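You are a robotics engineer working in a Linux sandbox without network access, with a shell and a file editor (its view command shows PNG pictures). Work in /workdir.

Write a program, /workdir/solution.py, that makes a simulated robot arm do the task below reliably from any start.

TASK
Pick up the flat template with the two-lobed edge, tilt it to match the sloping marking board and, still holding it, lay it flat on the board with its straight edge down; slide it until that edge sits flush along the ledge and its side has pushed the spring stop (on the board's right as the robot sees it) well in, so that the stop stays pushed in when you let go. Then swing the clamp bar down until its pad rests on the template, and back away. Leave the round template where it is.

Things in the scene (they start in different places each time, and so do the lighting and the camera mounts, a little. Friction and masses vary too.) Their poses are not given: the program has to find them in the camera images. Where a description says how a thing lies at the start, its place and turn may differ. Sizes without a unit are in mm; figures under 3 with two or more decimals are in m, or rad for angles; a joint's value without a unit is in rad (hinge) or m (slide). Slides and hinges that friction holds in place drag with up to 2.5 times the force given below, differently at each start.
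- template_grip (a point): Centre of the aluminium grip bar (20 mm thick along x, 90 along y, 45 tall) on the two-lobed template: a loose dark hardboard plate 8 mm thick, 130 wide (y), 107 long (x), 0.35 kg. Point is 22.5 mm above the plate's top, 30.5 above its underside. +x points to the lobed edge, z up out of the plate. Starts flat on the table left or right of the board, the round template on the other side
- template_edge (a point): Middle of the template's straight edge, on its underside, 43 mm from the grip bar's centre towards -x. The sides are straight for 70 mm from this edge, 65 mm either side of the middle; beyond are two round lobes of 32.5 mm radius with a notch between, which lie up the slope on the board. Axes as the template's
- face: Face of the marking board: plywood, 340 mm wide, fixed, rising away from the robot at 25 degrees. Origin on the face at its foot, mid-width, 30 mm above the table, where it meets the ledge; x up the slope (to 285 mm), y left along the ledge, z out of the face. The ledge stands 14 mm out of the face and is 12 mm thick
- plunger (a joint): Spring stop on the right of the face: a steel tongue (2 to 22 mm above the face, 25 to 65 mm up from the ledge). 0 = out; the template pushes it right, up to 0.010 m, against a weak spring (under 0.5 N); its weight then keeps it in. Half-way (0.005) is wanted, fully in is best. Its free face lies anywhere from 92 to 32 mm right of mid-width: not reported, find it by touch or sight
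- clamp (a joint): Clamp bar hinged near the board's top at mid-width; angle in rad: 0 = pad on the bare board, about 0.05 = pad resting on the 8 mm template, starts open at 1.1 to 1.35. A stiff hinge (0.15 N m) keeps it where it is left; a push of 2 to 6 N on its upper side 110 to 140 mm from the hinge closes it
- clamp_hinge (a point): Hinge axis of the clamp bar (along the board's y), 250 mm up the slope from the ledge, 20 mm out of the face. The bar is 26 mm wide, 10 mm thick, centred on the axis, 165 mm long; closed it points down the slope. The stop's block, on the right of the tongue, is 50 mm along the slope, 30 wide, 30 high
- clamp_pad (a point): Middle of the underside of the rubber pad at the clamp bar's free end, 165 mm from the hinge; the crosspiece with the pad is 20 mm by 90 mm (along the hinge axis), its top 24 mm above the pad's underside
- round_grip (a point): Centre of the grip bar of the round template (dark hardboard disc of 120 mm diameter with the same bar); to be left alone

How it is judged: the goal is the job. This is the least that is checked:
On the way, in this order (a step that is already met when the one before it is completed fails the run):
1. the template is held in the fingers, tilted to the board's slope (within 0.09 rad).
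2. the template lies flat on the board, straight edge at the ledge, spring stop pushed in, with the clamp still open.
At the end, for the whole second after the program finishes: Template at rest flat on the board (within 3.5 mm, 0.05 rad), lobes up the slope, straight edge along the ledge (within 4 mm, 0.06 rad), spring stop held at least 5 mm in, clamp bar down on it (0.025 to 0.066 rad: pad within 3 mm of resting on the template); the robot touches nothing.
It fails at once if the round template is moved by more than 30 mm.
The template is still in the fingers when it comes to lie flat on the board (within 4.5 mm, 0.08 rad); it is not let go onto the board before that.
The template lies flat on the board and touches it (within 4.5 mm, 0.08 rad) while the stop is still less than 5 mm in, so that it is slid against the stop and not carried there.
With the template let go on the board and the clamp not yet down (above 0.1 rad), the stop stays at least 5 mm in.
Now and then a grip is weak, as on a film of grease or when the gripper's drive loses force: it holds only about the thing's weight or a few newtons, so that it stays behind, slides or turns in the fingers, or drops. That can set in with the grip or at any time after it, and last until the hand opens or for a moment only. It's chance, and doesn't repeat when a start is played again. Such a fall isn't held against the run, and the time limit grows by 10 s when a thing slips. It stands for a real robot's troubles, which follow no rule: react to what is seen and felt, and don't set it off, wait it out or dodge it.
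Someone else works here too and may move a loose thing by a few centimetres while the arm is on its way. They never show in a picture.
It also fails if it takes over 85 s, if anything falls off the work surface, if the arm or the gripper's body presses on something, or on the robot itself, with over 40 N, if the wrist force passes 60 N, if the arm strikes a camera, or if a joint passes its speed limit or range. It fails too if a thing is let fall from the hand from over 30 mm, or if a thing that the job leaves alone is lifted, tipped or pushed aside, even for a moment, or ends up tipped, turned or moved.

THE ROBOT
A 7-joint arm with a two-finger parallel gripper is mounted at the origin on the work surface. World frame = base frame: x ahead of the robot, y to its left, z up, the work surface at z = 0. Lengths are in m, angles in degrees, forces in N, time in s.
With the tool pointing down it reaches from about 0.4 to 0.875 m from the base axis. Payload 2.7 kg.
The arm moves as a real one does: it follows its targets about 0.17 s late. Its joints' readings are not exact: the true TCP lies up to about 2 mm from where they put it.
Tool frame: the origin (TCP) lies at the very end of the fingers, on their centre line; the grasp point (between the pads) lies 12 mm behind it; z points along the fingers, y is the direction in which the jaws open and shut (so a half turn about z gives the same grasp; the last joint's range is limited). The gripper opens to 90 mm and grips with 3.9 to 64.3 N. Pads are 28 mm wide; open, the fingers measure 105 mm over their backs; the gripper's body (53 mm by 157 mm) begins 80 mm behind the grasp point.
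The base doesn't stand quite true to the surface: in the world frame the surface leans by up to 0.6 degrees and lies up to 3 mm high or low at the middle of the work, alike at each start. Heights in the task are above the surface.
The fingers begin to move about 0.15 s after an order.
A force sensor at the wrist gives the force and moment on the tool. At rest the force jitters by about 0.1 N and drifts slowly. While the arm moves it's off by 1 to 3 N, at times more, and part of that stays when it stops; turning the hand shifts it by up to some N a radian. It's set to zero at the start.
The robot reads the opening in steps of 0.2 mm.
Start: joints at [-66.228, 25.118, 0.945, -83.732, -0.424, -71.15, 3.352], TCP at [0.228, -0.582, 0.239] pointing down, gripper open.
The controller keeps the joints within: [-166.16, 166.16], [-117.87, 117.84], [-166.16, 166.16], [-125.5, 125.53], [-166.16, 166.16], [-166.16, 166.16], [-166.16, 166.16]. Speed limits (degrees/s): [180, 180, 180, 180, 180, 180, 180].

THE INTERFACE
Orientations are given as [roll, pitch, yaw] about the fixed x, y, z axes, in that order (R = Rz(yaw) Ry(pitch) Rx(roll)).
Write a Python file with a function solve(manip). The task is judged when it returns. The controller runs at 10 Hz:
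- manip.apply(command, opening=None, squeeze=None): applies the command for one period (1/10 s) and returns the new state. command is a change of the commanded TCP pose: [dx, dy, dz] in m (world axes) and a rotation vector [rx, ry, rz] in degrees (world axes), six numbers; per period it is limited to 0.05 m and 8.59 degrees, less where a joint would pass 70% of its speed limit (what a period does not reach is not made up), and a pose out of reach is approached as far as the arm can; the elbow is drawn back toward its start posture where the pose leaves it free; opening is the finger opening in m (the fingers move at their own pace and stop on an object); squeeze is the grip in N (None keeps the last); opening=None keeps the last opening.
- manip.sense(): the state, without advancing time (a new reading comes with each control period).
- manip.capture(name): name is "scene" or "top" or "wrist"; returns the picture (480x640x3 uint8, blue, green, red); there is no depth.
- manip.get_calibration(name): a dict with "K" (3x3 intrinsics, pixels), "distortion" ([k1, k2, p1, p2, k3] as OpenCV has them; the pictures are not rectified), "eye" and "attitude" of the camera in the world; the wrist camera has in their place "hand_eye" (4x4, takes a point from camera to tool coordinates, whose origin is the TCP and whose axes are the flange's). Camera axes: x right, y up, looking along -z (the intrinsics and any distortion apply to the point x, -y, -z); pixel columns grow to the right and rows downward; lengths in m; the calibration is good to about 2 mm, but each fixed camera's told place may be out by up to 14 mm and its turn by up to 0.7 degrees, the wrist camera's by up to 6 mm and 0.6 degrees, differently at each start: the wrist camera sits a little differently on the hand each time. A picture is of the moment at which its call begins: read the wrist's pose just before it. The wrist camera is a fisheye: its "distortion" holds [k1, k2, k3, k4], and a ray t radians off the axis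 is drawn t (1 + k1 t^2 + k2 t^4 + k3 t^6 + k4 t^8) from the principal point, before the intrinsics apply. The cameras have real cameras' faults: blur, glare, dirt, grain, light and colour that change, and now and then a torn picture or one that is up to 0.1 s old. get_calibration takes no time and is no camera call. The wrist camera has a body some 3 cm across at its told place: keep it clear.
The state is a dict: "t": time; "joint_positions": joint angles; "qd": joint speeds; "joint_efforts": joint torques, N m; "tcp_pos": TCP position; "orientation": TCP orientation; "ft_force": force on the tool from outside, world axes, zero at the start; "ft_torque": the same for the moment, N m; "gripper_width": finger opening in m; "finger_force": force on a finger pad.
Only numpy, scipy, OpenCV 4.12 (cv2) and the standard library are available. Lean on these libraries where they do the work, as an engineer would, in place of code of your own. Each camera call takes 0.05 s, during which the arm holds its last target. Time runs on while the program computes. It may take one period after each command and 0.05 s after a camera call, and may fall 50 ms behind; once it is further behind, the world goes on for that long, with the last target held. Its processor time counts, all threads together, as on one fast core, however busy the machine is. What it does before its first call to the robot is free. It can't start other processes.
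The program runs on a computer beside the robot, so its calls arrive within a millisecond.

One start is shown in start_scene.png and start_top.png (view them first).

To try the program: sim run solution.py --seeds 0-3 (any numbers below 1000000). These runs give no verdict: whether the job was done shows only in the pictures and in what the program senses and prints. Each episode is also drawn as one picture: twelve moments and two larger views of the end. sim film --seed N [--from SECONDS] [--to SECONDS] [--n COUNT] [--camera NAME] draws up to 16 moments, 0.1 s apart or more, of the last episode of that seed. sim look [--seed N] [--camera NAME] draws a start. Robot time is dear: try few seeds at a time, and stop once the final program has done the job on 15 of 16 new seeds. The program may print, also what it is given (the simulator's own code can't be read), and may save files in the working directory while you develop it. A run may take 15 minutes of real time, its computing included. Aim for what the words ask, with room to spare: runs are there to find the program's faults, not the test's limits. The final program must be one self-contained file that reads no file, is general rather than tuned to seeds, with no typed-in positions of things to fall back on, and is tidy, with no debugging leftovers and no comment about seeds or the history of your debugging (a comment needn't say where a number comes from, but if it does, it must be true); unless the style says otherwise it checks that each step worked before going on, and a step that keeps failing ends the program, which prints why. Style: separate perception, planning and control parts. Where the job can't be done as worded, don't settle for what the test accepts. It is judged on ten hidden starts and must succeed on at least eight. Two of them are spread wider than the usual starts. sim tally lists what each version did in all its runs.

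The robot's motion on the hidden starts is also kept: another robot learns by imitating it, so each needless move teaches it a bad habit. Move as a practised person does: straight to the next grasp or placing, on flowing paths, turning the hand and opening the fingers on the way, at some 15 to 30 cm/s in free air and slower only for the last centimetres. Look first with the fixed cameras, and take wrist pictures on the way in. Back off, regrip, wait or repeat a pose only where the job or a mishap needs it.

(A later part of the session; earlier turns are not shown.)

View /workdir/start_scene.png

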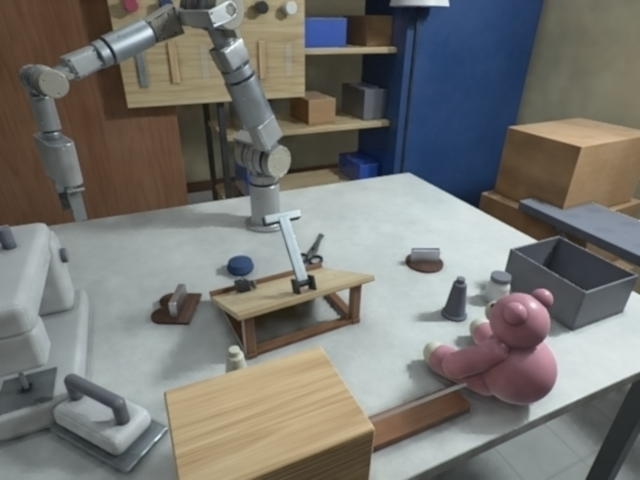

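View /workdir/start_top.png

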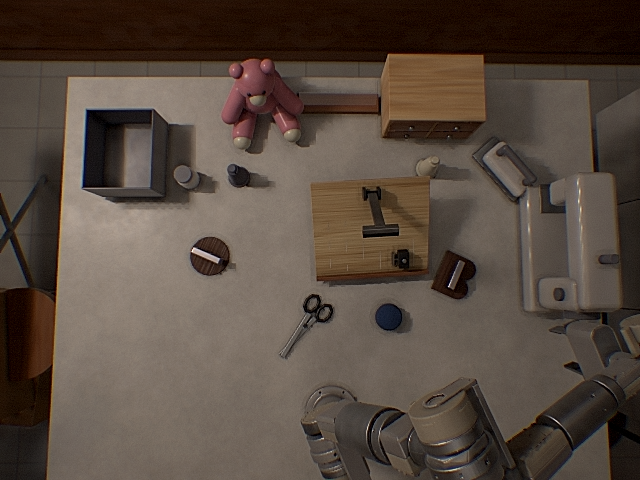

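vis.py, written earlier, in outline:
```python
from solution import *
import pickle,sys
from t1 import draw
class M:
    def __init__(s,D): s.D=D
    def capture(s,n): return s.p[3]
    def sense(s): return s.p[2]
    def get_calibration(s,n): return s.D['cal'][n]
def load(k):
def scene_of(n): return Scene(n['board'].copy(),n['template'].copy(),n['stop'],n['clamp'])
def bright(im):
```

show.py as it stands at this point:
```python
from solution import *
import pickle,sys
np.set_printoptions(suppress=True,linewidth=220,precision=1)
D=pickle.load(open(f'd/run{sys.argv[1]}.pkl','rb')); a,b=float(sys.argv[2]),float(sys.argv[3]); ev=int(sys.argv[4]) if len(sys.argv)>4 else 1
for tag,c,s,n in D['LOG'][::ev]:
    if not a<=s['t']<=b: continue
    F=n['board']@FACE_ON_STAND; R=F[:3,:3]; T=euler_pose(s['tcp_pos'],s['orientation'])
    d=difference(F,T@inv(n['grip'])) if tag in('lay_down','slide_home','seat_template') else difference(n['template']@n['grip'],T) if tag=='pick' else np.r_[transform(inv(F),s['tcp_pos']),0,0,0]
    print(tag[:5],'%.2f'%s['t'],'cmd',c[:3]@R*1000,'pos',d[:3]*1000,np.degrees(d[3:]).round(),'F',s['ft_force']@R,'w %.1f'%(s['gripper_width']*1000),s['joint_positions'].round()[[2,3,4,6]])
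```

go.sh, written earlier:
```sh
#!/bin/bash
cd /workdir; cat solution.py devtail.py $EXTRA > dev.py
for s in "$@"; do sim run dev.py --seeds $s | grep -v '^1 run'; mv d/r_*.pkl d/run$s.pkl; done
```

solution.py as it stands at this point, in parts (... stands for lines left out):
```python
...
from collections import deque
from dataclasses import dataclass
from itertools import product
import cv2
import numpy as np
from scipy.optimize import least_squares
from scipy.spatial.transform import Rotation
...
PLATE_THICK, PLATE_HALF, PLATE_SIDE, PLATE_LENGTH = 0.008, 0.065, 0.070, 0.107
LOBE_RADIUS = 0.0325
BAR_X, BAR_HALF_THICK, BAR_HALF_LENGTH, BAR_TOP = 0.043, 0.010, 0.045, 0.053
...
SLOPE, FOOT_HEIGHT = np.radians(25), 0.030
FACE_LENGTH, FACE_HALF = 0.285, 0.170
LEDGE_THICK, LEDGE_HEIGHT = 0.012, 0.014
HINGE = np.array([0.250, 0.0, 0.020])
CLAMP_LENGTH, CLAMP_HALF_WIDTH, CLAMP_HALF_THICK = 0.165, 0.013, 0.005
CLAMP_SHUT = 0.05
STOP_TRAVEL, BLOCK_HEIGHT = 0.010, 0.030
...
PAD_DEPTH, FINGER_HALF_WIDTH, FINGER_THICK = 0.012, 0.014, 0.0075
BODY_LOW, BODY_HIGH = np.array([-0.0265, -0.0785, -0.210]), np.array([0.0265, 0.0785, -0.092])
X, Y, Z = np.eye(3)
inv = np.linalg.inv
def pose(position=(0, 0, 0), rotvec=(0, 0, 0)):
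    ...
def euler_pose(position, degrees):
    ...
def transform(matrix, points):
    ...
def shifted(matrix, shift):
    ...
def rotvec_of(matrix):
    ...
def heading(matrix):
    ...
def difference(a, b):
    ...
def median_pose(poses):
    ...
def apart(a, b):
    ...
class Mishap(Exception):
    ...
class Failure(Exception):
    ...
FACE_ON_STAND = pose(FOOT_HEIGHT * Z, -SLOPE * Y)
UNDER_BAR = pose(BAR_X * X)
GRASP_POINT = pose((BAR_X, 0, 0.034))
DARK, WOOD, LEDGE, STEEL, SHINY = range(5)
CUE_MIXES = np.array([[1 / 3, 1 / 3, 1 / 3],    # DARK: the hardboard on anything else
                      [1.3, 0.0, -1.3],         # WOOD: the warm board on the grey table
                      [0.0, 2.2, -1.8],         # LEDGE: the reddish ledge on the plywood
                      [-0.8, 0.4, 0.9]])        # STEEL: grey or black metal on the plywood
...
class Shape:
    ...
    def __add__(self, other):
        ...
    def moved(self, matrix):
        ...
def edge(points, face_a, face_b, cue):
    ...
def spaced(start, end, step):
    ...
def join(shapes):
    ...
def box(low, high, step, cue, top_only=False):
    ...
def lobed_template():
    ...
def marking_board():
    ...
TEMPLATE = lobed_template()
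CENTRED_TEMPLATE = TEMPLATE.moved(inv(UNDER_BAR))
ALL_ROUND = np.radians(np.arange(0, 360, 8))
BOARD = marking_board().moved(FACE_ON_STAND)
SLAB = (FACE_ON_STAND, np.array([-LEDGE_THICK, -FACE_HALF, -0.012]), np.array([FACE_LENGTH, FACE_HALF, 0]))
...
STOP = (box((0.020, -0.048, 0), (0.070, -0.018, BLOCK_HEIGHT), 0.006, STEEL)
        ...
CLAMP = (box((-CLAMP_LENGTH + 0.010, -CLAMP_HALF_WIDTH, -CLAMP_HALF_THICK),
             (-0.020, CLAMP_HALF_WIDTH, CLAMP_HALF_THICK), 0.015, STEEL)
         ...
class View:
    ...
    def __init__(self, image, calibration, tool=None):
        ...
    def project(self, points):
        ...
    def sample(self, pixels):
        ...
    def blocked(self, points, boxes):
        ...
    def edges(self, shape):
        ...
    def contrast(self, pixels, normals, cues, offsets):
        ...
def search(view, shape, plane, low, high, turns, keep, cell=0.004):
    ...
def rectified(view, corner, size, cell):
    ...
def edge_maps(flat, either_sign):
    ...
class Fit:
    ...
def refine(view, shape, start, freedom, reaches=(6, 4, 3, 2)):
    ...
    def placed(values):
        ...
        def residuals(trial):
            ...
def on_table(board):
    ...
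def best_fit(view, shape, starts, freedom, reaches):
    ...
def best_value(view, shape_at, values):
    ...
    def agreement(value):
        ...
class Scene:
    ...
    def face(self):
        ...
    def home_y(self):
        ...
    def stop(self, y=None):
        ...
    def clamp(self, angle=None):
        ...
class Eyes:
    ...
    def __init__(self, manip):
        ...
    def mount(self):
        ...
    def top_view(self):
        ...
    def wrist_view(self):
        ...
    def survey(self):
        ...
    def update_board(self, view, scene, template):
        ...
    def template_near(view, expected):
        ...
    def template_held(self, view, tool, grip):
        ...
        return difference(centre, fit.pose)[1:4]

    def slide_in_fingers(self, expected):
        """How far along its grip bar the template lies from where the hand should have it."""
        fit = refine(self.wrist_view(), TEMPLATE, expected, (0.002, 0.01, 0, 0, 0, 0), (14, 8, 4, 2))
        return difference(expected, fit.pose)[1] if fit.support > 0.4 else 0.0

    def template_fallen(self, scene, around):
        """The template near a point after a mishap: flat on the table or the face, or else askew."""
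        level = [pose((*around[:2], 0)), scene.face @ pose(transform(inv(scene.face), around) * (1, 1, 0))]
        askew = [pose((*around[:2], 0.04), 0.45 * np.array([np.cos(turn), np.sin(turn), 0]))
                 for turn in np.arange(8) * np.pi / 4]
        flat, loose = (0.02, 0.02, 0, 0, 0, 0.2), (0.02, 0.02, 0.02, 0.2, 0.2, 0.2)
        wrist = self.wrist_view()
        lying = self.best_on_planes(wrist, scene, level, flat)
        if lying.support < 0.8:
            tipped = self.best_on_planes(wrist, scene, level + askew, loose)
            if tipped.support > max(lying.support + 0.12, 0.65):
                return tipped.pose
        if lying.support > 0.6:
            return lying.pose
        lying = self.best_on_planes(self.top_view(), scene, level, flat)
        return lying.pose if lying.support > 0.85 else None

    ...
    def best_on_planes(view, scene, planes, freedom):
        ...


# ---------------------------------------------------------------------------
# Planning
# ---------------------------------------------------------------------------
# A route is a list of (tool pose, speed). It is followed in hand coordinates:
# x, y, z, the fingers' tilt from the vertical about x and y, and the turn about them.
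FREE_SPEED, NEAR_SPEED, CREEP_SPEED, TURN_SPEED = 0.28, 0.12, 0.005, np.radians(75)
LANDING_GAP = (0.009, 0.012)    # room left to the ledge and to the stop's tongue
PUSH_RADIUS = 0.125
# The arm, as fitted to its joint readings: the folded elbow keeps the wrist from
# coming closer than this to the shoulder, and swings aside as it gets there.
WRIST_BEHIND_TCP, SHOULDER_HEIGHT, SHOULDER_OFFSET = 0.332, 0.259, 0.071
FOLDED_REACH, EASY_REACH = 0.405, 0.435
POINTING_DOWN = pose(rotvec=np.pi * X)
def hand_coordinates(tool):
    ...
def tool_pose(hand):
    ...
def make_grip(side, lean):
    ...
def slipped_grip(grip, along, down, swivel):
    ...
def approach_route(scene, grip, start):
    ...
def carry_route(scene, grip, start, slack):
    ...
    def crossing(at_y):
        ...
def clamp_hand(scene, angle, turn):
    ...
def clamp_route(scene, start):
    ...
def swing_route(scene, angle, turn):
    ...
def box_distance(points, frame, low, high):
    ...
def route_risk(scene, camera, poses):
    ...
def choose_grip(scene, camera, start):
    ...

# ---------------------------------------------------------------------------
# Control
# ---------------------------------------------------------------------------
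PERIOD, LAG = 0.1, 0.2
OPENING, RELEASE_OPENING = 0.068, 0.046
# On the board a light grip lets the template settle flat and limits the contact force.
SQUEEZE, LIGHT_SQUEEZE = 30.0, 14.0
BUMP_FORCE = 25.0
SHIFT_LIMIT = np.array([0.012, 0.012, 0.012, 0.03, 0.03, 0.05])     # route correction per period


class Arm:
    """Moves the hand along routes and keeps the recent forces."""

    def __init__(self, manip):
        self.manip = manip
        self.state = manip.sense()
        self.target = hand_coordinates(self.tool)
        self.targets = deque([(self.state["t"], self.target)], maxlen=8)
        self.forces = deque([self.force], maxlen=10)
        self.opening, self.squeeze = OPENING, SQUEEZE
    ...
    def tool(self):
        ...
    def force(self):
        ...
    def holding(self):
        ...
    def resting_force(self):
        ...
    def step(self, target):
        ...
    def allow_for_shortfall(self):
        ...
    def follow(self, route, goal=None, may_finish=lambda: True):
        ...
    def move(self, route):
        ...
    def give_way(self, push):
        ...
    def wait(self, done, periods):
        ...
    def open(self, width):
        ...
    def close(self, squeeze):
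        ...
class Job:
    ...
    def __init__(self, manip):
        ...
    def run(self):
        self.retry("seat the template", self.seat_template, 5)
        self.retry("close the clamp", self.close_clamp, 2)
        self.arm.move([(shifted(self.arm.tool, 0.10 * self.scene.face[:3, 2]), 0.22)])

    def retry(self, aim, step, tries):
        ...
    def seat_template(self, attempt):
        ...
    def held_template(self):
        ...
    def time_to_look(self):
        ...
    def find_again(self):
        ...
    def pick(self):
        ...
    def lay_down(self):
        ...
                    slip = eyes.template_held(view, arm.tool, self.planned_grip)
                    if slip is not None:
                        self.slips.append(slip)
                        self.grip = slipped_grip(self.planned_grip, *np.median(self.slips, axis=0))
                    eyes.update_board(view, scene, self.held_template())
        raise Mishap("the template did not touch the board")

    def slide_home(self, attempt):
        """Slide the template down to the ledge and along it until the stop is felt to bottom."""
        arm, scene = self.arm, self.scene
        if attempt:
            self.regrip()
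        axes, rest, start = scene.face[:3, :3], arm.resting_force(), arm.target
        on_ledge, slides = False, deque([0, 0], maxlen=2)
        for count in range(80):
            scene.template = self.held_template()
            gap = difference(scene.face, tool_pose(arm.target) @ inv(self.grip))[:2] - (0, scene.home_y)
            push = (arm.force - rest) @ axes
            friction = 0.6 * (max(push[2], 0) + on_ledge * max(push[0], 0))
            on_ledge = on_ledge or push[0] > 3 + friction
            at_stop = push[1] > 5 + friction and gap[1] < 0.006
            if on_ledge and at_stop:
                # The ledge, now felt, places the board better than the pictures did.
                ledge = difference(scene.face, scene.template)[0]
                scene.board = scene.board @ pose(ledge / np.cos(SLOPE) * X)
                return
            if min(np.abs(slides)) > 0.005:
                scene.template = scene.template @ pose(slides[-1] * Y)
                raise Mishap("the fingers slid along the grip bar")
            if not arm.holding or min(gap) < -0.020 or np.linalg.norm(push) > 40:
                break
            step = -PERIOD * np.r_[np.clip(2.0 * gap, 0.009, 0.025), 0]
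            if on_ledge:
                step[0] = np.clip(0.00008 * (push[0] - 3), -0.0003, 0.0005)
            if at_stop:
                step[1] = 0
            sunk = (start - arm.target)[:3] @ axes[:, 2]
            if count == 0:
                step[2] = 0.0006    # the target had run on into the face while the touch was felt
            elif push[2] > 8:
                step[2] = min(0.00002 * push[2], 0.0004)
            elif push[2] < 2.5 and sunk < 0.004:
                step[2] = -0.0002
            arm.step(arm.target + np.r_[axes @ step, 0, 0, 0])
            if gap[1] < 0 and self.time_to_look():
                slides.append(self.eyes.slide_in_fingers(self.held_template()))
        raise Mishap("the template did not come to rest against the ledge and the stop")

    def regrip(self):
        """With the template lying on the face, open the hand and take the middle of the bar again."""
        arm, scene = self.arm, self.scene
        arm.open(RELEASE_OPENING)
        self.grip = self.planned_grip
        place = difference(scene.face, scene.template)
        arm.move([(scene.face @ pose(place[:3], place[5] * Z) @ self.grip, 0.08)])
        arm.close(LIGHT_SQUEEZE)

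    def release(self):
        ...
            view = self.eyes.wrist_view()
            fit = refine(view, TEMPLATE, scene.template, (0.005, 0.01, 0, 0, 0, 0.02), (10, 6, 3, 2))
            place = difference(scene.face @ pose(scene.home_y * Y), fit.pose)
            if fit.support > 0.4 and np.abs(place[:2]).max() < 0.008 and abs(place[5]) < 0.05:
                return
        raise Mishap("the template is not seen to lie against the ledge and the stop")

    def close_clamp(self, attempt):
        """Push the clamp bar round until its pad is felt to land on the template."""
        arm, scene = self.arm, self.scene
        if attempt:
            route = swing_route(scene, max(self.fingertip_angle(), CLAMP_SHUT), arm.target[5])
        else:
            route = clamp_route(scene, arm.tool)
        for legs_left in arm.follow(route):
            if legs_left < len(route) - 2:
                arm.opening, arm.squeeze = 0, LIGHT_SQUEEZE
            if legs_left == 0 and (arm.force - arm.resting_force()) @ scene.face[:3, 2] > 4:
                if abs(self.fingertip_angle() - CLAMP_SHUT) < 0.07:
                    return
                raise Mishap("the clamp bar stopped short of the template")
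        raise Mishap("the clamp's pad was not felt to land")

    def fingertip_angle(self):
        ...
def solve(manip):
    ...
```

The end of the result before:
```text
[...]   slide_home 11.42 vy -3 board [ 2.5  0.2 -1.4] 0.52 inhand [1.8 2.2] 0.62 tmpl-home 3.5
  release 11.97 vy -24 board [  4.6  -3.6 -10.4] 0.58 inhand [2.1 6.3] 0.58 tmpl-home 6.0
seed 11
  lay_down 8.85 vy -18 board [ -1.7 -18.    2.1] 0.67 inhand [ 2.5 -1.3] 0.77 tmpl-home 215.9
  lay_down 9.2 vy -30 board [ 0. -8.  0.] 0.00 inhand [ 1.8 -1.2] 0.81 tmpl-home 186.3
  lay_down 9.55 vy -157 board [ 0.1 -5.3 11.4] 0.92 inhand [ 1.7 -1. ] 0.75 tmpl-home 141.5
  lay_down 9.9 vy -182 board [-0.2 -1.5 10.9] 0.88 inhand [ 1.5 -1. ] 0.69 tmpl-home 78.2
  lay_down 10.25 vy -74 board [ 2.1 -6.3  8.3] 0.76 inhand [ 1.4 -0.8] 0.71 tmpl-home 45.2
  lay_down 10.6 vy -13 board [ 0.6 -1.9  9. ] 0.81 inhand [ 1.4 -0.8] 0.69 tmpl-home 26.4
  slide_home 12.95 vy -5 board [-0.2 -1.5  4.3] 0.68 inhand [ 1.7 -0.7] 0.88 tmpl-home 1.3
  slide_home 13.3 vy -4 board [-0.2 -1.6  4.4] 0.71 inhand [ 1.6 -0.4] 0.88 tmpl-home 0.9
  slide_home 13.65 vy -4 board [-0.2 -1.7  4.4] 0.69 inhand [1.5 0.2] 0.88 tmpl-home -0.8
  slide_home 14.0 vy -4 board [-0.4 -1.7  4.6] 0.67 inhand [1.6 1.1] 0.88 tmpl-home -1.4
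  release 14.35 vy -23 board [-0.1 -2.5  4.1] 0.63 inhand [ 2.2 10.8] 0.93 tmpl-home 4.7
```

```bash
cd /workdir; cat > look_end.py <<'E'

_rel=Job.release
def release(self):
    self.eyes.wrist_view(); _rel(self)
Job.release=release
_run=Job.run
def run(self):
    self.retry("seat the template", self.seat_template, 5)
    self.arm.wait(lambda:False,4); self.eyes.wrist_view()
    F=self.scene.face; T=self.arm.tool
    self.arm.move([(shifted(T,0.06*F[:3,2]),.15),(shifted(T,0.06*F[:3,2]+(-0.12 if hand_coordinates(T)[5]>0 else 0)*F[:3,1]),.15)]); self.arm.wait(lambda:False,4); self.eyes.wrist_view()
Job.run=run
E
EXTRA=look_end.py ./go.sh 7 13; python3 - <<'E'
from vis import *
out=[]
for k in (7,13):
    D,m,e=load(k); P=D['PIC']
    for p in P[-4:]:
        im=cv2.resize(bright(p[3])[110:340,200:440],None,fx=2,fy=2,interpolation=cv2.INTER_CUBIC); cv2.putText(im,f"{k} {p[0]} {p[2]['t']:.2f}",(5,20),0,.6,(0,255,255),2); out.append(im)
tile(out)
E
python3 show.py 7 12 15.2
```

View /workdir/d/a.png

```text
seed 7: ran (18.38 s, 0.33 s of it while the program computed)
  peaks (forces smoothed over 0.04 s; joint_speed as a share of its limit): {'wrist_N': 20.06, 'joint_speed': 0.4}
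seed 7 drawn, picture: /workdir/pics/film_38_7.png
seed 13: ran (15.69 s, 0.24 s of it while the program computed)
  peaks (forces smoothed over 0.04 s; joint_speed as a share of its limit): {'wrist_N': 26.65, 'joint_speed': 0.38}; upsets: ['template was moved 32 mm at 3.6 s']
seed 13 drawn, picture: /workdir/pics/film_39_13.png
lay_d 12.08 cmd [-0.  -0.  -0.5] pos [ 8.4 39.6  3.9] [-0.  0. -0.] F [-5.7 -1.2 -2.7] w 19.9 [ -24. -125.    4.  -74.]
lay_d 12.18 cmd [-0.  -0.  -0.5] pos [ 8.4 39.6  3.5] [-0.  0. -0.] F [-6.2 -0.8 -0.2] w 19.9 [ -24. -125.    4.  -74.]
slide 12.28 cmd [-1.8 -2.5  0.6] pos [ 8.4 39.7  3.2] [-0.  0. -0.] F [-5.4 -1.5  0.2] w 19.9 [ -24. -125.    4.  -74.]
slide 12.38 cmd [-1.4 -2.5  0. ] pos [ 7.8 40.   2.8] [-0.  0.  0.] F [-5.1  0.7  1.5] w 19.9 [ -24. -125.    5.  -75.]
slide 12.48 cmd [-1.2 -2.5 -0. ] pos [ 6.9 37.3  2.8] [-0.  0. -0.] F [-5.9  0.1  1.5] w 19.9 [ -24. -125.    7.  -77.]
slide 12.58 cmd [-0.9 -2.5 -0. ] pos [ 6.  34.   2.8] [-0.  0. -0.] F [-5.7 -0.3  0.3] w 19.9 [ -24. -125.    8.  -79.]
slide 12.68 cmd [-0.9 -2.4  0. ] pos [ 5.1 31.6  2.9] [-0.  0. -0.] F [-5.   0.5  0.6] w 19.9 [ -25. -125.   10.  -81.]
slide 12.78 cmd [-0.9 -1.9  0. ] pos [ 4.2 29.6  2.9] [-0.  0. -0.] F [-5.2  0.5  0.8] w 19.9 [ -25. -125.   11.  -83.]
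slide 12.88 cmd [-0.9 -1.5  0. ] pos [ 3.5 27.4  2.9] [-0.  0. -0.] F [-5.6  0.4  0.3] w 19.9 [ -26. -125.   13.  -84.]
slide 12.98 cmd [-0.9 -1.2  0. ] pos [ 2.8 25.2  2.9] [-0.  0. -0.] F [-5.5  0.2 -0.2] w 19.9 [ -26. -125.   14.  -86.]
slide 13.08 cmd [-0.9 -1.   0. ] pos [ 2.1 23.3  2.9] [-0.  0. -0.] F [-5.2 -0.4 -0.8] w 19.9 [ -26. -125.   15.  -87.]
slide 13.18 cmd [-0.9 -0.9 -0.2] pos [ 1.4 22.2  2.9] [-0.  0. -0.] F [-5.2 -0.3 -1.3] w 19.9 [ -26. -125.   16.  -88.]
slide 13.28 cmd [-0.9 -0.9 -0.2] pos [ 0.6 21.5  2.8] [-0.  0. -0.] F [-4.8 -0.3 -0.7] w 19.9 [ -27. -125.   18.  -89.]
slide 13.38 cmd [-0.9 -0.9 -0.2] pos [-0.1 20.8  2.7] [-0.  0. -0.] F [-5.  -0.3  0.6] w 19.9 [ -27. -125.   19.  -91.]
slide 13.48 cmd [-0.9 -0.9  0. ] pos [-0.8 20.2  2.6] [-0.  0. -0.] F [-3.2  1.1  1.7] w 19.9 [ -27. -125.   20.  -92.]
slide 13.58 cmd [-0.9 -0.9  0. ] pos [-1.  19.8  2.5] [-0.  0. -0.] F [-0.3  2.9  1.6] w 19.9 [ -28. -125.   21.  -93.]
slide 13.68 cmd [-0.9 -0.9  0. ] pos [-1.3 19.3  2.5] [-0. -0. -0.] F [2.2 4.4 1.4] w 20.0 [ -28. -125.   22.  -94.]
slide 13.83 cmd [ 0.4 -0.9  0. ] pos [-1.6 18.8  2.5] [-0. -0. -0.] F [4.2 6.7 1.8] w 20.0 [ -28. -125.   23.  -95.]
slide 13.93 cmd [ 0.5 -0.9 -0. ] pos [-1.6 18.7  2.5] [ 0. -0. -0.] F [3.8 5.3 1.6] w 20.0 [ -28. -125.   24.  -96.]
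slide 14.03 cmd [ 0.5 -0.9 -0. ] pos [-1.6 18.6  2.5] [ 0. -0.  0.] F [3.8 3.7 1.8] w 20.2 [ -28. -125.   24.  -96.]
slide 14.18 cmd [ 0.5 -0.9 -0. ] pos [-1.6 18.   2.4] [-0. -0.  0.] F [1.  9.4 3.9] w 20.2 [ -28. -125.   24.  -96.]
slide 14.28 cmd [ 0.3 -0.9  0. ] pos [-1.6 17.1  2.4] [-0. -0.  0.] F [-0.8 12.9  5.7] w 20.2 [ -28. -125.   24.  -96.]
relea 14.43 cmd [0. 0. 0.] pos [42.9 19.3 23.7] [0. 0. 0.] F [-1.8 17.5  7.4] w 20.2 [ -28. -125.   24.  -96.]
relea 14.53 cmd [0. 0. 0.] pos [42.7 17.9 23.6] [0. 0. 0.] F [-4.2  1.4  0.4] w 22.7 [ -28. -125.   24.  -97.]
relea 14.63 cmd [0. 0. 0.] pos [42.6 15.8 23.5] [0. 0. 0.] F [-4.2 -1.   0. ] w 33.2 [ -28. -125.   24.  -97.]
 14.78 cmd [0. 0. 0.] pos [42.1 13.5 23.4] [0. 0. 0.] F [-4.2 -1.2  0.7] w 45.1 [ -28. -125.   24.  -97.]
 14.88 cmd [0. 0. 0.] pos [42.  12.7 23.3] [0. 0. 0.] F [-3.8 -1.4  0.9] w 45.9 [ -28. -125.   24.  -97.]
 14.98 cmd [0. 0. 0.] pos [41.7 13.1 23.1] [0. 0. 0.] F [-3.9 -1.7  0.8] w 45.9 [ -28. -125.   24.  -97.]
 15.08 cmd [0. 0. 0.] pos [41.4 14.  23. ] [0. 0. 0.] F [-3.6 -1.3  0.9] w 45.9 [ -28. -125.   24.  -97.]
```

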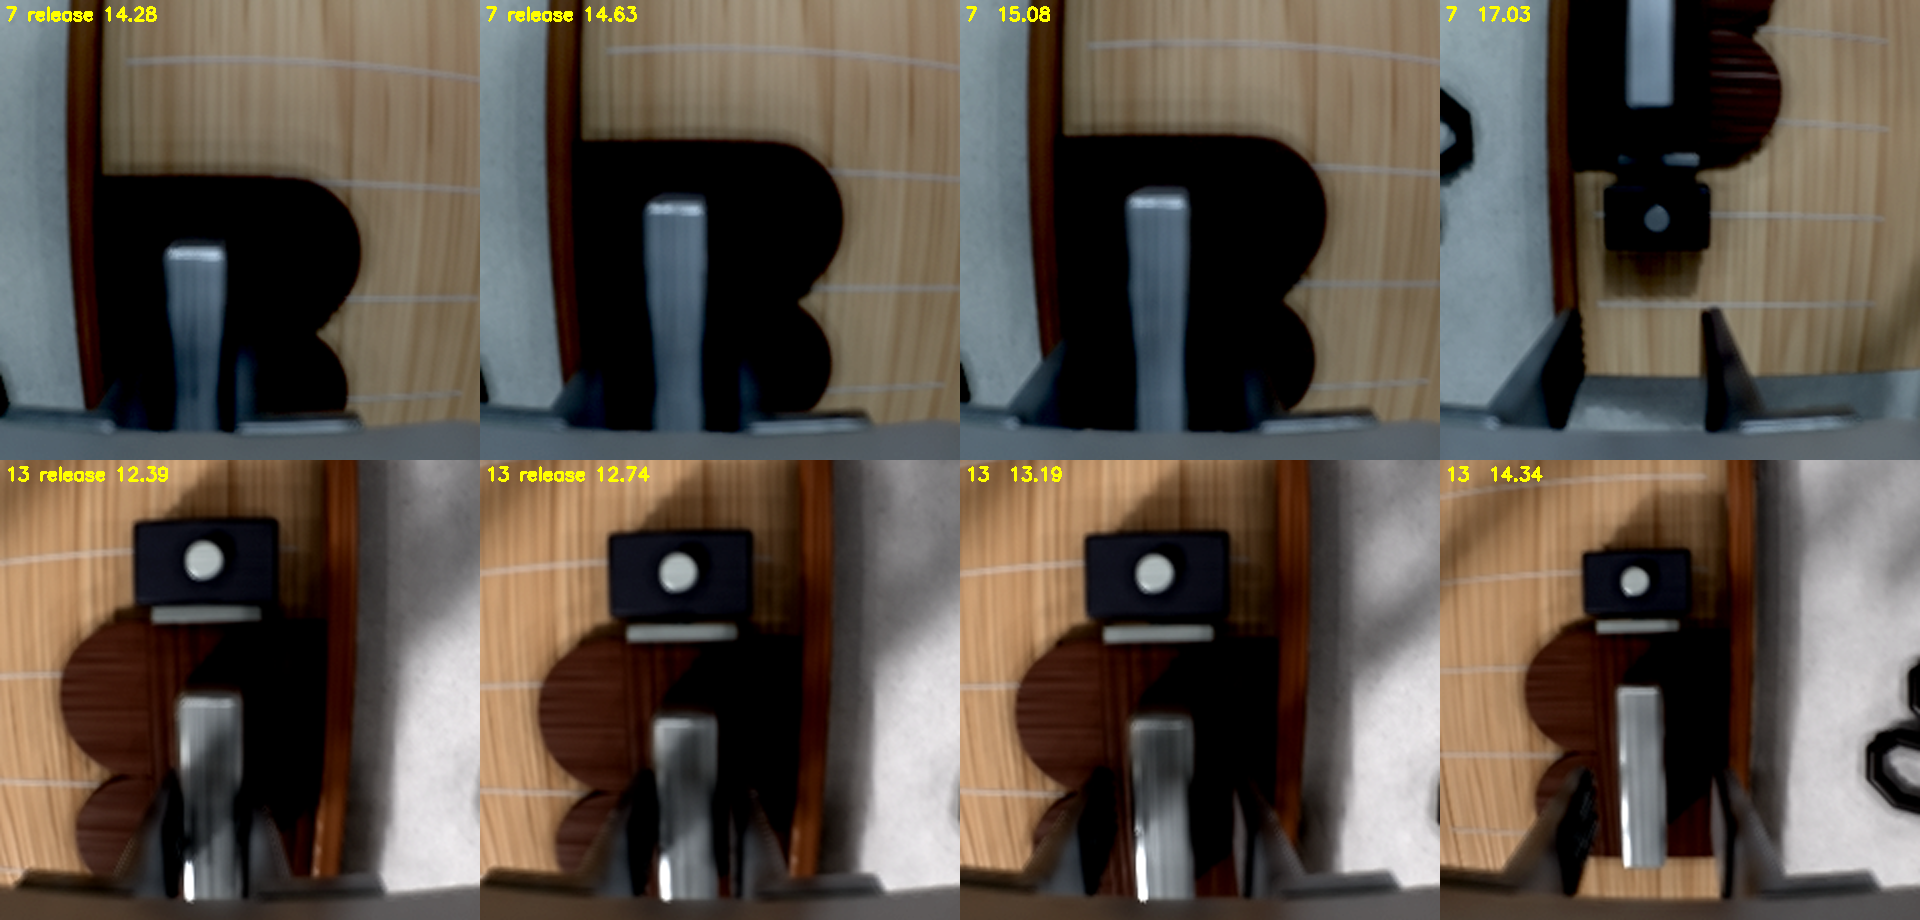

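```bash
cd /workdir; cp d/run7.pkl d/run1007.pkl; cp d/run13.pkl d/run1013.pkl; python3 - <<'E'
s=open('solution.py').read()
def between(a,b,new):
    global s
    i=s.index(a); j=s.index(b,i); s=s[:i]+new+s[j:]
def rep(a,b):
    global s
    assert a in s,a
    s=s.replace(a,b)
rep("SQUEEZE, LIGHT_SQUEEZE = 30.0, 14.0","SQUEEZE, LIGHT_SQUEEZE = 30.0, 12.0")
rep("0.28, 0.12, 0.005,","0.28, 0.12, 0.004,")
between("    def slide_home(","    def regrip(",'''    def slide_home(self, attempt):
        """Slide the template down to the ledge and along it until the stop is felt to bottom.

        The stop's end is springy and would throw the template back, so the push is eased off again.
        """
        arm, scene = self.arm, self.scene
        if attempt:
            self.regrip()
        axes, rest, start = scene.face[:3, :3], arm.resting_force(), arm.target
        felt = np.zeros(3, bool)        # the ledge, the stop's end and the face
        slides = deque([0, 0], maxlen=2)
        for _ in range(80):
            scene.template = self.held_template()
            gap = difference(scene.face, tool_pose(arm.target) @ inv(self.grip))[:2] - (0, scene.home_y)
            push = (arm.force - rest) @ axes
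            if felt.all() and push[1] < 3.5:
                # The ledge, now felt, places the board better than the pictures did.
                scene.board = scene.board @ pose(difference(scene.face, scene.template)[0] / np.cos(SLOPE) * X)
                return
            if min(np.abs(slides)) > 0.006:
                scene.template = scene.template @ pose(slides[-1] * Y)
                raise Mishap("the fingers slid along the grip bar")
            if not arm.holding or min(gap) < -0.020 or np.linalg.norm(push) > 40:
                break
            friction = 0.5 * (max(push[2], 0) + felt[0] * max(push[0], 0))
            feeling = np.array([push[0] > 3 + friction, push[1] > 5 + friction and gap[1] < 0.008, True])
            seeking = -PERIOD * np.r_[np.clip(2.0 * gap, 0.009, 0.025), 0] * (0.4 if push[2] > 12 else 1)
            step = np.where(felt, np.clip(YIELD * (push - LEAN_FORCE), -MOST_ADVANCE, MOST_YIELD), seeking)
            step = np.where(feeling & ~felt, RUN_ON, step)
            if (start - arm.target)[:3] @ axes[:, 2] > 0.004:
                step[2] = max(step[2], 0)
            felt |= feeling
            arm.step(arm.target + np.r_[axes @ step, 0, 0, 0])
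            if gap[1] < -0.003 and not felt[1] and self.time_to_look():
                slides.append(self.eyes.slide_in_fingers(self.held_template()))
        raise Mishap("the template did not come to rest against the ledge and the stop")

''')
rep("BUMP_FORCE = 25.0\n","""BUMP_FORCE = 25.0
# Sliding, along the face's x, y and z. On feeling a contact the target goes back by what it has
# run on meanwhile; after that it yields each period (m/N) so as to lean on it with a small force.
RUN_ON = np.array([0.0012, 0.0018, 0.0008])
LEAN_FORCE = np.array([2.5, 2.0, 5.0])
YIELD = np.array([6e-5, 10e-5, 3e-5])
MOST_ADVANCE, MOST_YIELD = np.array([0.0002, 0.0002, 0.0002]), np.array([0.0005, 0.0008, 0.0004])
""")
between("    def release(","    def close_clamp",'''    def release(self):
        """Let go, and look whether the template has left the place where it was felt to be home."""
        self.arm.open(RELEASE_OPENING)
        if all(self.eyes.has_moved(self.scene.template) for _ in range(2)):
            raise Mishap("the template did not stay against the ledge and the stop")

''')
rep("    def template_fallen(",'''    def has_moved(self, expected):
        """Whether the template is clearly seen somewhere else on its plane."""
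        fit = refine(self.wrist_view(), TEMPLATE, expected, (0.005, 0.01, 0, 0, 0, 0.02), (14, 8, 4, 2))
        return fit.support > 0.5 and apart(fit.pose, expected) > 0.007

    def template_fallen(''')
open('solution.py','w').write(s)
E
cat > tongue.py <<'E'
from vis import *
BL=box((0.020,-0.048,0),(0.070,-0.018,.03),0.004,STEEL); TT=box((0.025,-0.005,0.002),(0.065,0,0.022),0.003,SHINY,True)
out=[]
for k in sys.argv[1:]:
    D,m,e=load(k); p=m.p=D['PIC'][-1]; v=e.wrist_view(); sc=scene_of(D['LOG'][-1][3])
    F=sc.face@pose(sc.stop_y*Y)
    # rectify at the tongue's top and the block's top
    b=max([refine(v,BL,F@pose(d*Y),(.005,.005,0,0,0,0),(4,3,2)) for d in(-.005,0,.005)],key=lambda f:f.strength)
    g=np.indices((400,440)).reshape(2,-1).T; pts=np.c_[0.1-g[:,1]*.00025,-0.06+g[:,0]*.00025,np.full(len(g),.022)]
    px=v.project(transform(b.pose,pts)).reshape(400,440,2).astype(np.float32)
    im=cv2.remap((255*(p[3]/255)**.55).astype(np.uint8),px,None,cv2.INTER_CUBIC)
    for y,c in((0,(0,0,255)),(-.005,(0,255,255)),(-.01,(0,255,0))): r=int((y+.06)/.00025); cv2.line(im,(0,r),(130,r),c,1); cv2.line(im,(310,r),(440,r),c,1)
    cv2.putText(im,f"{k} blk {difference(F,b.pose)[1]*1e3:.1f}",(5,20),0,.6,(0,255,255),2); out.append(im)
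tile(out)
E
sed -i 's/self.eyes.wrist_view(); _rel(self)/_rel(self)/; s/(-0.12 if hand_coordinates(T)\[5\]>0 else 0)/(-0.145 if hand_coordinates(T)[5]>0 else 0.005)/' look_end.py
EXTRA=look_end.py ./go.sh 7 13 5 4; python3 show.py 7 11.9 16; python3 show.py 5 9.8 14; python3 tongue.py 1007 1013 7 13 5 4
```

View /workdir/d/a.png

```text
seed 7: ran (18.71 s, 0.26 s of it while the program computed)
  peaks (forces smoothed over 0.04 s; joint_speed as a share of its limit): {'wrist_N': 13.8, 'joint_speed': 0.39}
seed 7 drawn, picture: /workdir/pics/film_40_7.png
seed 13: ran (16.85 s, 0.25 s of it while the program computed)
  peaks (forces smoothed over 0.04 s; joint_speed as a share of its limit): {'wrist_N': 15.04, 'joint_speed': 0.37}; upsets: ['template was moved 32 mm at 3.6 s']
seed 13 drawn, picture: /workdir/pics/film_41_13.png
seed 5: ran (19.0 s, 0.25 s of it while the program computed)
  peaks (forces smoothed over 0.04 s; joint_speed as a share of its limit): {'wrist_N': 25.2, 'joint_speed': 0.39}
  printed:
    12.8 s: the fingers slid along the grip bar
seed 5 drawn, picture: /workdir/pics/film_42_5.png
seed 4: ran (18.11 s, 0.26 s of it while the program computed)
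  peaks (forces smoothed over 0.04 s; joint_speed as a share of its limit): {'wrist_N': 10.45, 'joint_speed': 0.35}
seed 4 drawn, picture: /workdir/pics/film_43_4.png
lay_d 11.91 cmd [-0.  -0.  -0.4] pos [ 9.3 40.   4.4] [-0.  0.  0.] F [-5.6 -1.1 -2.9] w 20.0 [ -23. -125.    3.  -74.]
lay_d 12.01 cmd [-0.  -0.  -0.4] pos [ 9.4 39.4  4.1] [-0.  0. -0.] F [-5.6 -0.9 -2.1] w 19.9 [ -23. -125.    3.  -74.]
lay_d 12.11 cmd [-0.  -0.  -0.4] pos [ 9.6 38.9  3.8] [-0.  0. -0.] F [-5.9 -0.2  0.3] w 19.9 [ -23. -125.    3.  -74.]
slide 12.21 cmd [-1.8 -2.5  0.8] pos [ 9.5 38.8  3.4] [-0.  0. -0.] F [-4.7 -2.2 -0.2] w 19.9 [ -23. -125.    3.  -74.]
slide 12.31 cmd [-1.4 -2.5 -0.1] pos [ 8.4 39.6  3.1] [-0.  0.  0.] F [-4.8 -1.6 -0.2] w 19.9 [ -23. -125.    5.  -75.]
slide 12.41 cmd [-1.2 -2.5 -0.1] pos [ 7.2 39.1  2.8] [0. 0. 0.] F [-5.4  0.2  1.2] w 20.0 [ -23. -125.    6.  -77.]
slide 12.51 cmd [-0.9 -2.5 -0. ] pos [ 6.2 36.5  2.9] [0. 0. 0.] F [-5.8  0.   1.5] w 20.0 [ -24. -125.    8.  -79.]
slide 12.61 cmd [-0.9 -2.4 -0. ] pos [ 5.4 34.1  2.8] [0. 0. 0.] F [-5.3  0.2  0.9] w 20.0 [ -24. -125.    9.  -81.]
slide 12.71 cmd [-0.9 -1.9 -0. ] pos [ 4.6 32.   2.9] [0. 0. 0.] F [-5.4  0.9  1.6] w 20.0 [ -24. -125.   11.  -82.]
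slide 12.81 cmd [-0.9 -1.6 -0. ] pos [ 4.  28.8  3. ] [-0.  0.  0.] F [-5.4 -0.3 -0.9] w 19.9 [ -25. -125.   12.  -84.]
slide 12.91 cmd [-0.9 -1.2 -0.1] pos [ 3.4 25.6  3. ] [-0.  0. -0.] F [-5.6 -0.4 -2.6] w 19.9 [ -25. -125.   14.  -85.]
slide 13.01 cmd [-0.9 -1.  -0.1] pos [ 2.6 23.9  3.1] [-0.  0. -0.] F [-5.5 -0.9 -2.9] w 19.9 [ -26. -125.   15.  -87.]
slide 13.11 cmd [-0.9 -0.9 -0.1] pos [ 1.3 22.8  3.1] [-0.  0. -0.] F [-5.5 -0.8 -2.3] w 19.9 [ -26. -125.   16.  -88.]
slide 13.21 cmd [-0.9 -0.9 -0.1] pos [-0.2 21.7  3.1] [-0.  0.  0.] F [-5.5 -0.8 -2.7] w 19.9 [ -26. -125.   17.  -89.]
slide 13.31 cmd [-0.9 -0.9 -0.1] pos [-0.8 21.   3. ] [-0.  0.  0.] F [-3.4 -0.6 -2.7] w 19.9 [ -26. -125.   18.  -90.]
slide 13.41 cmd [-0.9 -0.9 -0.1] pos [-1.1 20.1  3. ] [-0.  0. -0.] F [-1.5 -0.  -2.9] w 20.0 [ -27. -125.   19.  -91.]
slide 13.51 cmd [ 1.2 -0.9 -0.1] pos [-1.4 19.1  2.9] [-0.  0. -0.] F [ 0.2  0.3 -2.2] w 20.0 [ -27. -125.   20.  -93.]
slide 13.61 cmd [ 0.2 -0.9 -0.1] pos [-1.6 18.7  2.8] [-0. -0.  0.] F [ 1.9  0.2 -0.4] w 20.0 [ -27. -125.   21.  -93.]
slide 13.71 cmd [ 0.3 -0.9 -0.1] pos [-1.6 18.6  2.8] [-0. -0.  0.] F [2.6 0.1 0.4] w 20.0 [ -27. -125.   21.  -94.]
slide 13.81 cmd [ 0.3 -0.9 -0. ] pos [-1.7 17.9  2.7] [-0.  0.  0.] F [0.4 4.6 0.9] w 20.2 [ -27. -125.   21.  -94.]
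slide 13.91 cmd [ 0.2 -0.9 -0. ] pos [-1.7 16.9  2.6] [-0.  0.  0.] F [-1.8  9.3  3.1] w 20.2 [ -27. -125.   21.  -94.]
slide 14.06 cmd [0.1 1.8 0. ] pos [-1.7 15.9  2.5] [-0.  0.  0.] F [-2.9 11.   5.2] w 20.2 [ -27. -125.   21.  -94.]
slide 14.16 cmd [0.  0.8 0.1] pos [-1.7 15.9  2.5] [-0.  0.  0.] F [-2.9 11.   5.1] w 20.2 [ -27. -125.   21.  -94.]
slide 14.26 cmd [-0.   0.8  0.1] pos [-1.7 16.1  2.5] [-0.  0.  0.] F [-2.2  7.9  3. ] w 20.2 [ -27. -125.   21.  -94.]
slide 14.36 cmd [0.  0.7 0. ] pos [-1.7 17.   2.6] [-0.  0.  0.] F [-0.2  4.   0.8] w 20.2 [ -27. -125.   21.  -94.]
slide 14.46 cmd [ 0.2  0.3 -0. ] pos [-1.7 17.7  2.5] [-0.  0.  0.] F [0.4 1.6 0.4] w 20.2 [ -27. -125.   21.  -94.]
relea 14.56 cmd [0. 0. 0.] pos [43.  22.  23.6] [0. 0. 0.] F [-1.   2.2  2. ] w 20.2 [ -27. -125.   21.  -94.]
relea 14.66 cmd [0. 0. 0.] pos [41.9 21.7 23.5] [0. 0. 0.] F [-4.9 -0.9  0.6] w 22.7 [ -27. -125.   21.  -94.]
relea 14.76 cmd [0. 0. 0.] pos [41.3 21.3 23.3] [0. 0. 0.] F [-3.8 -1.2  0.5] w 33.1 [ -27. -125.   21.  -94.]
 14.91 cmd [0. 0. 0.] pos [42.1 21.6 23.3] [0. 0. 0.] F [-3.4 -1.3  1.2] w 45.1 [ -27. -125.   21.  -94.]
 15.01 cmd [0. 0. 0.] pos [42.9 21.9 23.4] [0. 0. 0.] F [-3.8 -1.3  0.6] w 45.9 [ -27. -125.   21.  -94.]
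 15.11 cmd [0. 0. 0.] pos [43.2 22.  23.4] [0. 0. 0.] F [-3.9 -1.4  0.7] w 45.9 [ -27. -125.   21.  -94.]
 15.21 cmd [0. 0. 0.] pos [43.4 22.1 23.4] [0. 0. 0.] F [-3.9 -1.3  0.5] w 45.9 [ -27. -125.   21.  -94.]
 15.36 cmd [ 0.  -0.   3.7] pos [43.5 22.1 23.4] [0. 0. 0.] F [-3.4 -1.6  0.5] w 45.9 [ -27. -125.   21.  -94.]
 15.46 cmd [ 0.1 -0.   7.5] pos [42.2 22.4 24.3] [0. 0. 0.] F [-3.8 -0.7  0.4] w 45.9 [ -28. -125.   21.  -93.]
 15.56 cmd [ 0.1 -0.1 11.2] pos [41.1 21.8 28.4] [0. 0. 0.] F [-4.4 -1.2  0.4] w 45.9 [ -29. -125.   20.  -93.]
 15.66 cmd [ 0.1 -0.1 15. ] pos [41.7 21.8 37.6] [0. 0. 0.] F [-4.6 -1.9  0.8] w 45.9 [ -31. -125.   20.  -92.]
 15.76 cmd [ 0.1 -3.7 11.4] pos [42.3 21.8 50. ] [0. 0. 0.] F [-3.7 -1.   0.2] w 45.9 [ -33. -125.   19.  -91.]
 15.86 cmd [ 0.1 -7.4  7.7] pos [42.8 20.  62.5] [0. 0. 0.] F [-3.7 -0.5  1.5] w 45.9 [ -36. -125.   18.  -90.]
 15.96 cmd [  0.  -11.1   3.9] pos [43.3 15.2 72.5] [0. 0. 0.] F [-4.3 -1.4  1.5] w 45.9 [ -38. -125.   17.  -90.]
lay_d 9.85 cmd [-0.  -0.  -0.4] pos [9.3 8.4 1.6] [-0. -0.  0.] F [-1.8  0.  -2.4] w 19.9 [ -34. -120.   22.   95.]
lay_d 9.95 cmd [-0.  -0.  -0.4] pos [9.3 8.5 1.2] [-0. -0.  0.] F [-2.2  0.  -2.6] w 19.9 [ -34. -120.   22.   95.]
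lay_d 10.05 cmd [-0.  -0.  -0.4] pos [10.   8.8  0.9] [-0. -0.  0.] F [-1.8  0.1 -2.5] w 19.9 [ -34. -120.   22.   95.]
lay_d 10.15 cmd [-0.  -0.  -0.4] pos [9.9 8.8 0.5] [-0. -0.  0.] F [-1.9  0.  -2.7] w 19.9 [ -34. -120.   22.   95.]
lay_d 10.25 cmd [-0.  -0.  -0.4] pos [9.9 8.9 0.2] [-0. -0.  0.] F [-2.9  0.7  1.4] w 20.0 [ -34. -120.   22.   95.]
slide 10.35 cmd [-1.8 -2.5  0.8] pos [9.9 8.9 0.1] [-0. -0.  0.] F [-4.6  1.8 16.7] w 20.0 [ -34. -120.   22.   95.]
slide 10.45 cmd [-0.6 -1.   0.4] pos [ 9.8  8.9 -0. ] [-0. -0.  0.] F [-6.2  3.5 24.6] w 20.0 [ -34. -120.   22.   95.]
slide 10.55 cmd [-0.5 -1.   0.4] pos [ 9.9  8.8 -0.2] [-0. -0.  0.] F [-7.4  3.8 23.8] w 20.0 [ -34. -120.   22.   94.]
slide 10.65 cmd [-0.5 -1.   0.4] pos [ 9.9  8.7 -0.5] [-0. -0.  0.] F [-6.   6.  21.8] w 20.0 [ -34. -120.   22.   94.]
slide 10.75 cmd [-0.4 -1.   0.4] pos [10.1  8.1 -0.5] [-0. -0.  0.] F [-3.1  5.  11.5] w 20.0 [ -34. -120.   22.   94.]
slide 10.85 cmd [-0.5 -1.   0.3] pos [10.1  6.6 -0.6] [-0. -0.  0.] F [-1.5  2.8  5.8] w 19.9 [ -34. -120.   22.   94.]
slide 10.95 cmd [-1.2 -2.5  0.1] pos [ 9.1  4.4 -0.5] [-0. -0.  0.] F [-1.3  1.3 -0.4] w 19.9 [ -34. -120.   22.   94.]
slide 11.05 cmd [-1.  -2.5 -0.1] pos [6.3 0.3 0.1] [-1. -0.  0.] F [-1.4  0.4 -1.2] w 19.9 [ -34. -121.   22.   94.]
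slide 11.15 cmd [-0.9 -2.2 -0.1] pos [ 4.2 -2.7  0.8] [-1. -0.  0.] F [-1.8  0.5 -1.8] w 19.9 [ -34. -121.   22.   93.]
slide 11.25 cmd [-0.9 -1.8 -0.1] pos [ 3.1 -5.   1.4] [-0. -0.  0.] F [-1.8  0.6 -1.4] w 19.9 [ -33. -121.   22.   93.]
slide 11.35 cmd [-0.9 -1.4 -0.1] pos [ 2.1 -6.8  1.6] [-0. -0.  0.] F [-1.6  0.5 -1.7] w 19.9 [ -33. -122.   22.   93.]
slide 11.45 cmd [-0.9 -1.1 -0.1] pos [ 1.2 -8.3  1.7] [-0. -0.  0.] F [-1.9  0.8 -1.2] w 19.9 [ -33. -122.   22.   93.]
slide 11.55 cmd [-0.9 -0.9 -0.1] pos [ 0.9 -9.4  1.7] [-0. -0.  0.] F [-0.4  1.2 -0.7] w 19.9 [ -33. -122.   23.   92.]
slide 11.65 cmd [-0.9 -0.9 -0.1] pos [  0.8 -10.2   1.7] [-0. -0.  0.] F [ 1.3  1.7 -0. ] w 20.0 [ -33. -122.   23.   92.]
slide 11.75 cmd [-0.9 -0.9 -0.1] pos [  0.6 -11.1   1.6] [-0. -0.  0.] F [2.5 1.3 0.2] w 20.0 [ -33. -122.   23.   92.]
slide 11.85 cmd [ 1.2 -0.9 -0.1] pos [  0.5 -12.1   1.6] [-0. -0.  0.] F [4.8 1.3 0.7] w 20.0 [ -33. -122.   23.   92.]
slide 11.95 cmd [ 0.3 -0.9 -0.1] pos [  0.5 -13.    1.5] [-0. -0.  0.] F [4.1 1.4 0.1] w 20.0 [ -33. -122.   23.   92.]
slide 12.05 cmd [ 0.2 -0.9 -0.1] pos [  0.5 -14.    1.3] [-0. -0.  0.] F [4.6 1.6 0.5] w 20.0 [ -32. -122.   23.   91.]
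slide 12.15 cmd [ 0.2 -0.9 -0.1] pos [  0.5 -15.    1.2] [-0. -0.  0.] F [4.9 1.3 0.5] w 20.0 [ -32. -122.   23.   91.]
slide 12.25 cmd [ 0.3 -0.9 -0.1] pos [  0.5 -15.9   1.1] [-0. -0.  0.] F [4.7 1.5 0.1] w 20.0 [ -32. -122.   23.   91.]
slide 12.35 cmd [ 0.2 -0.9 -0.1] pos [  0.4 -16.8   1. ] [-0. -0.  0.] F [4.4 2.6 0.4] w 20.0 [ -32. -122.   23.   91.]
slide 12.45 cmd [ 0.2 -0.9 -0.1] pos [  0.5 -17.    1. ] [-0. -0.  0.] F [3.7 3.8 2.9] w 20.0 [ -32. -122.   23.   91.]
slide 12.60 cmd [ 0.2 -0.9  0. ] pos [  0.5 -18.    1. ] [-0. -0.  0.] F [3.4 4.2 5. ] w 20.0 [ -32. -122.   23.   91.]
slide 12.70 cmd [ 0.2 -0.9  0.1] pos [  0.4 -18.6   1. ] [-0. -0.  0.] F [3.  4.2 5.4] w 20.0 [ -32. -122.   23.   91.]
slide 12.80 cmd [ 0.1 -0.9  0.1] pos [  0.4 -19.4   1.1] [-0. -0.  0.] F [3.  4.  4.9] w 20.0 [ -32. -122.   23.   91.]
slide 12.95 cmd [0. 0. 0.] pos [  0.4 -20.8   1.1] [-0. -0.  0.] F [2.8 3.6 3.6] w 20.0 [ -32. -123.   23.   90.]
slide 13.05 cmd [0. 0. 0.] pos [ -0.5 -21.8   1. ] [-0. -0.  0.] F [-0.9  0.2 -0. ] w 22.5 [ -32. -123.   23.   90.]
slide 13.15 cmd [0. 0. 0.] pos [ -2.  -22.8   1. ] [-0.  0.  0.] F [-1.2  0.  -0.2] w 33.1 [ -32. -123.   23.   90.]
slide 13.25 cmd [0.  2.  0.1] pos [ -2.3 -27.4   1. ] [-0.  0.  0.] F [-0.9 -0.1 -0.1] w 43.4 [ -32. -123.   23.   90.]
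slide 13.35 cmd [0.  3.3 0.2] pos [ -2.7 -27.3   1.1] [-0.  0. -0.] F [-0.8 -0.6 -0.3] w 45.8 [ -32. -123.   23.   90.]
slide 13.45 cmd [0.  3.3 0.2] pos [ -4.  -24.2   1.4] [-0.  0. -0.] F [-0.6 -0.2 -0. ] w 45.9 [ -32. -123.   23.   91.]
slide 13.55 cmd [0.  3.3 0.2] pos [ -3.3 -19.3   2.2] [-0.  0.  0.] F [-1.1 -0.2  0.6] w 45.9 [ -32. -123.   23.   91.]
slide 13.65 cmd [0.  1.3 0.1] pos [ -1.4 -16.1   2.5] [-0.  0.  0.] F [-0.8 -0.2  0.2] w 45.9 [ -32. -122.   23.   91.]
slide 13.75 cmd [0. 0. 0.] pos [ -0.7 -14.2   2.4] [-0.  0.  0.] F [-0.6 -0.3 -0.1] w 45.9 [ -32. -122.   23.   92.]
slide 13.85 cmd [0. 0. 0.] pos [ -0.6 -13.5   2.2] [-0.  0.  0.] F [-0.8 -0.  -0.1] w 43.4 [ -33. -122.   23.   92.]
slide 13.95 cmd [0. 0. 0.] pos [ -0.5 -13.5   2.1] [-0.  0.  0.] F [-0.7 -0.2 -0.1] w 33.1 [ -33. -122.   23.   92.]
```

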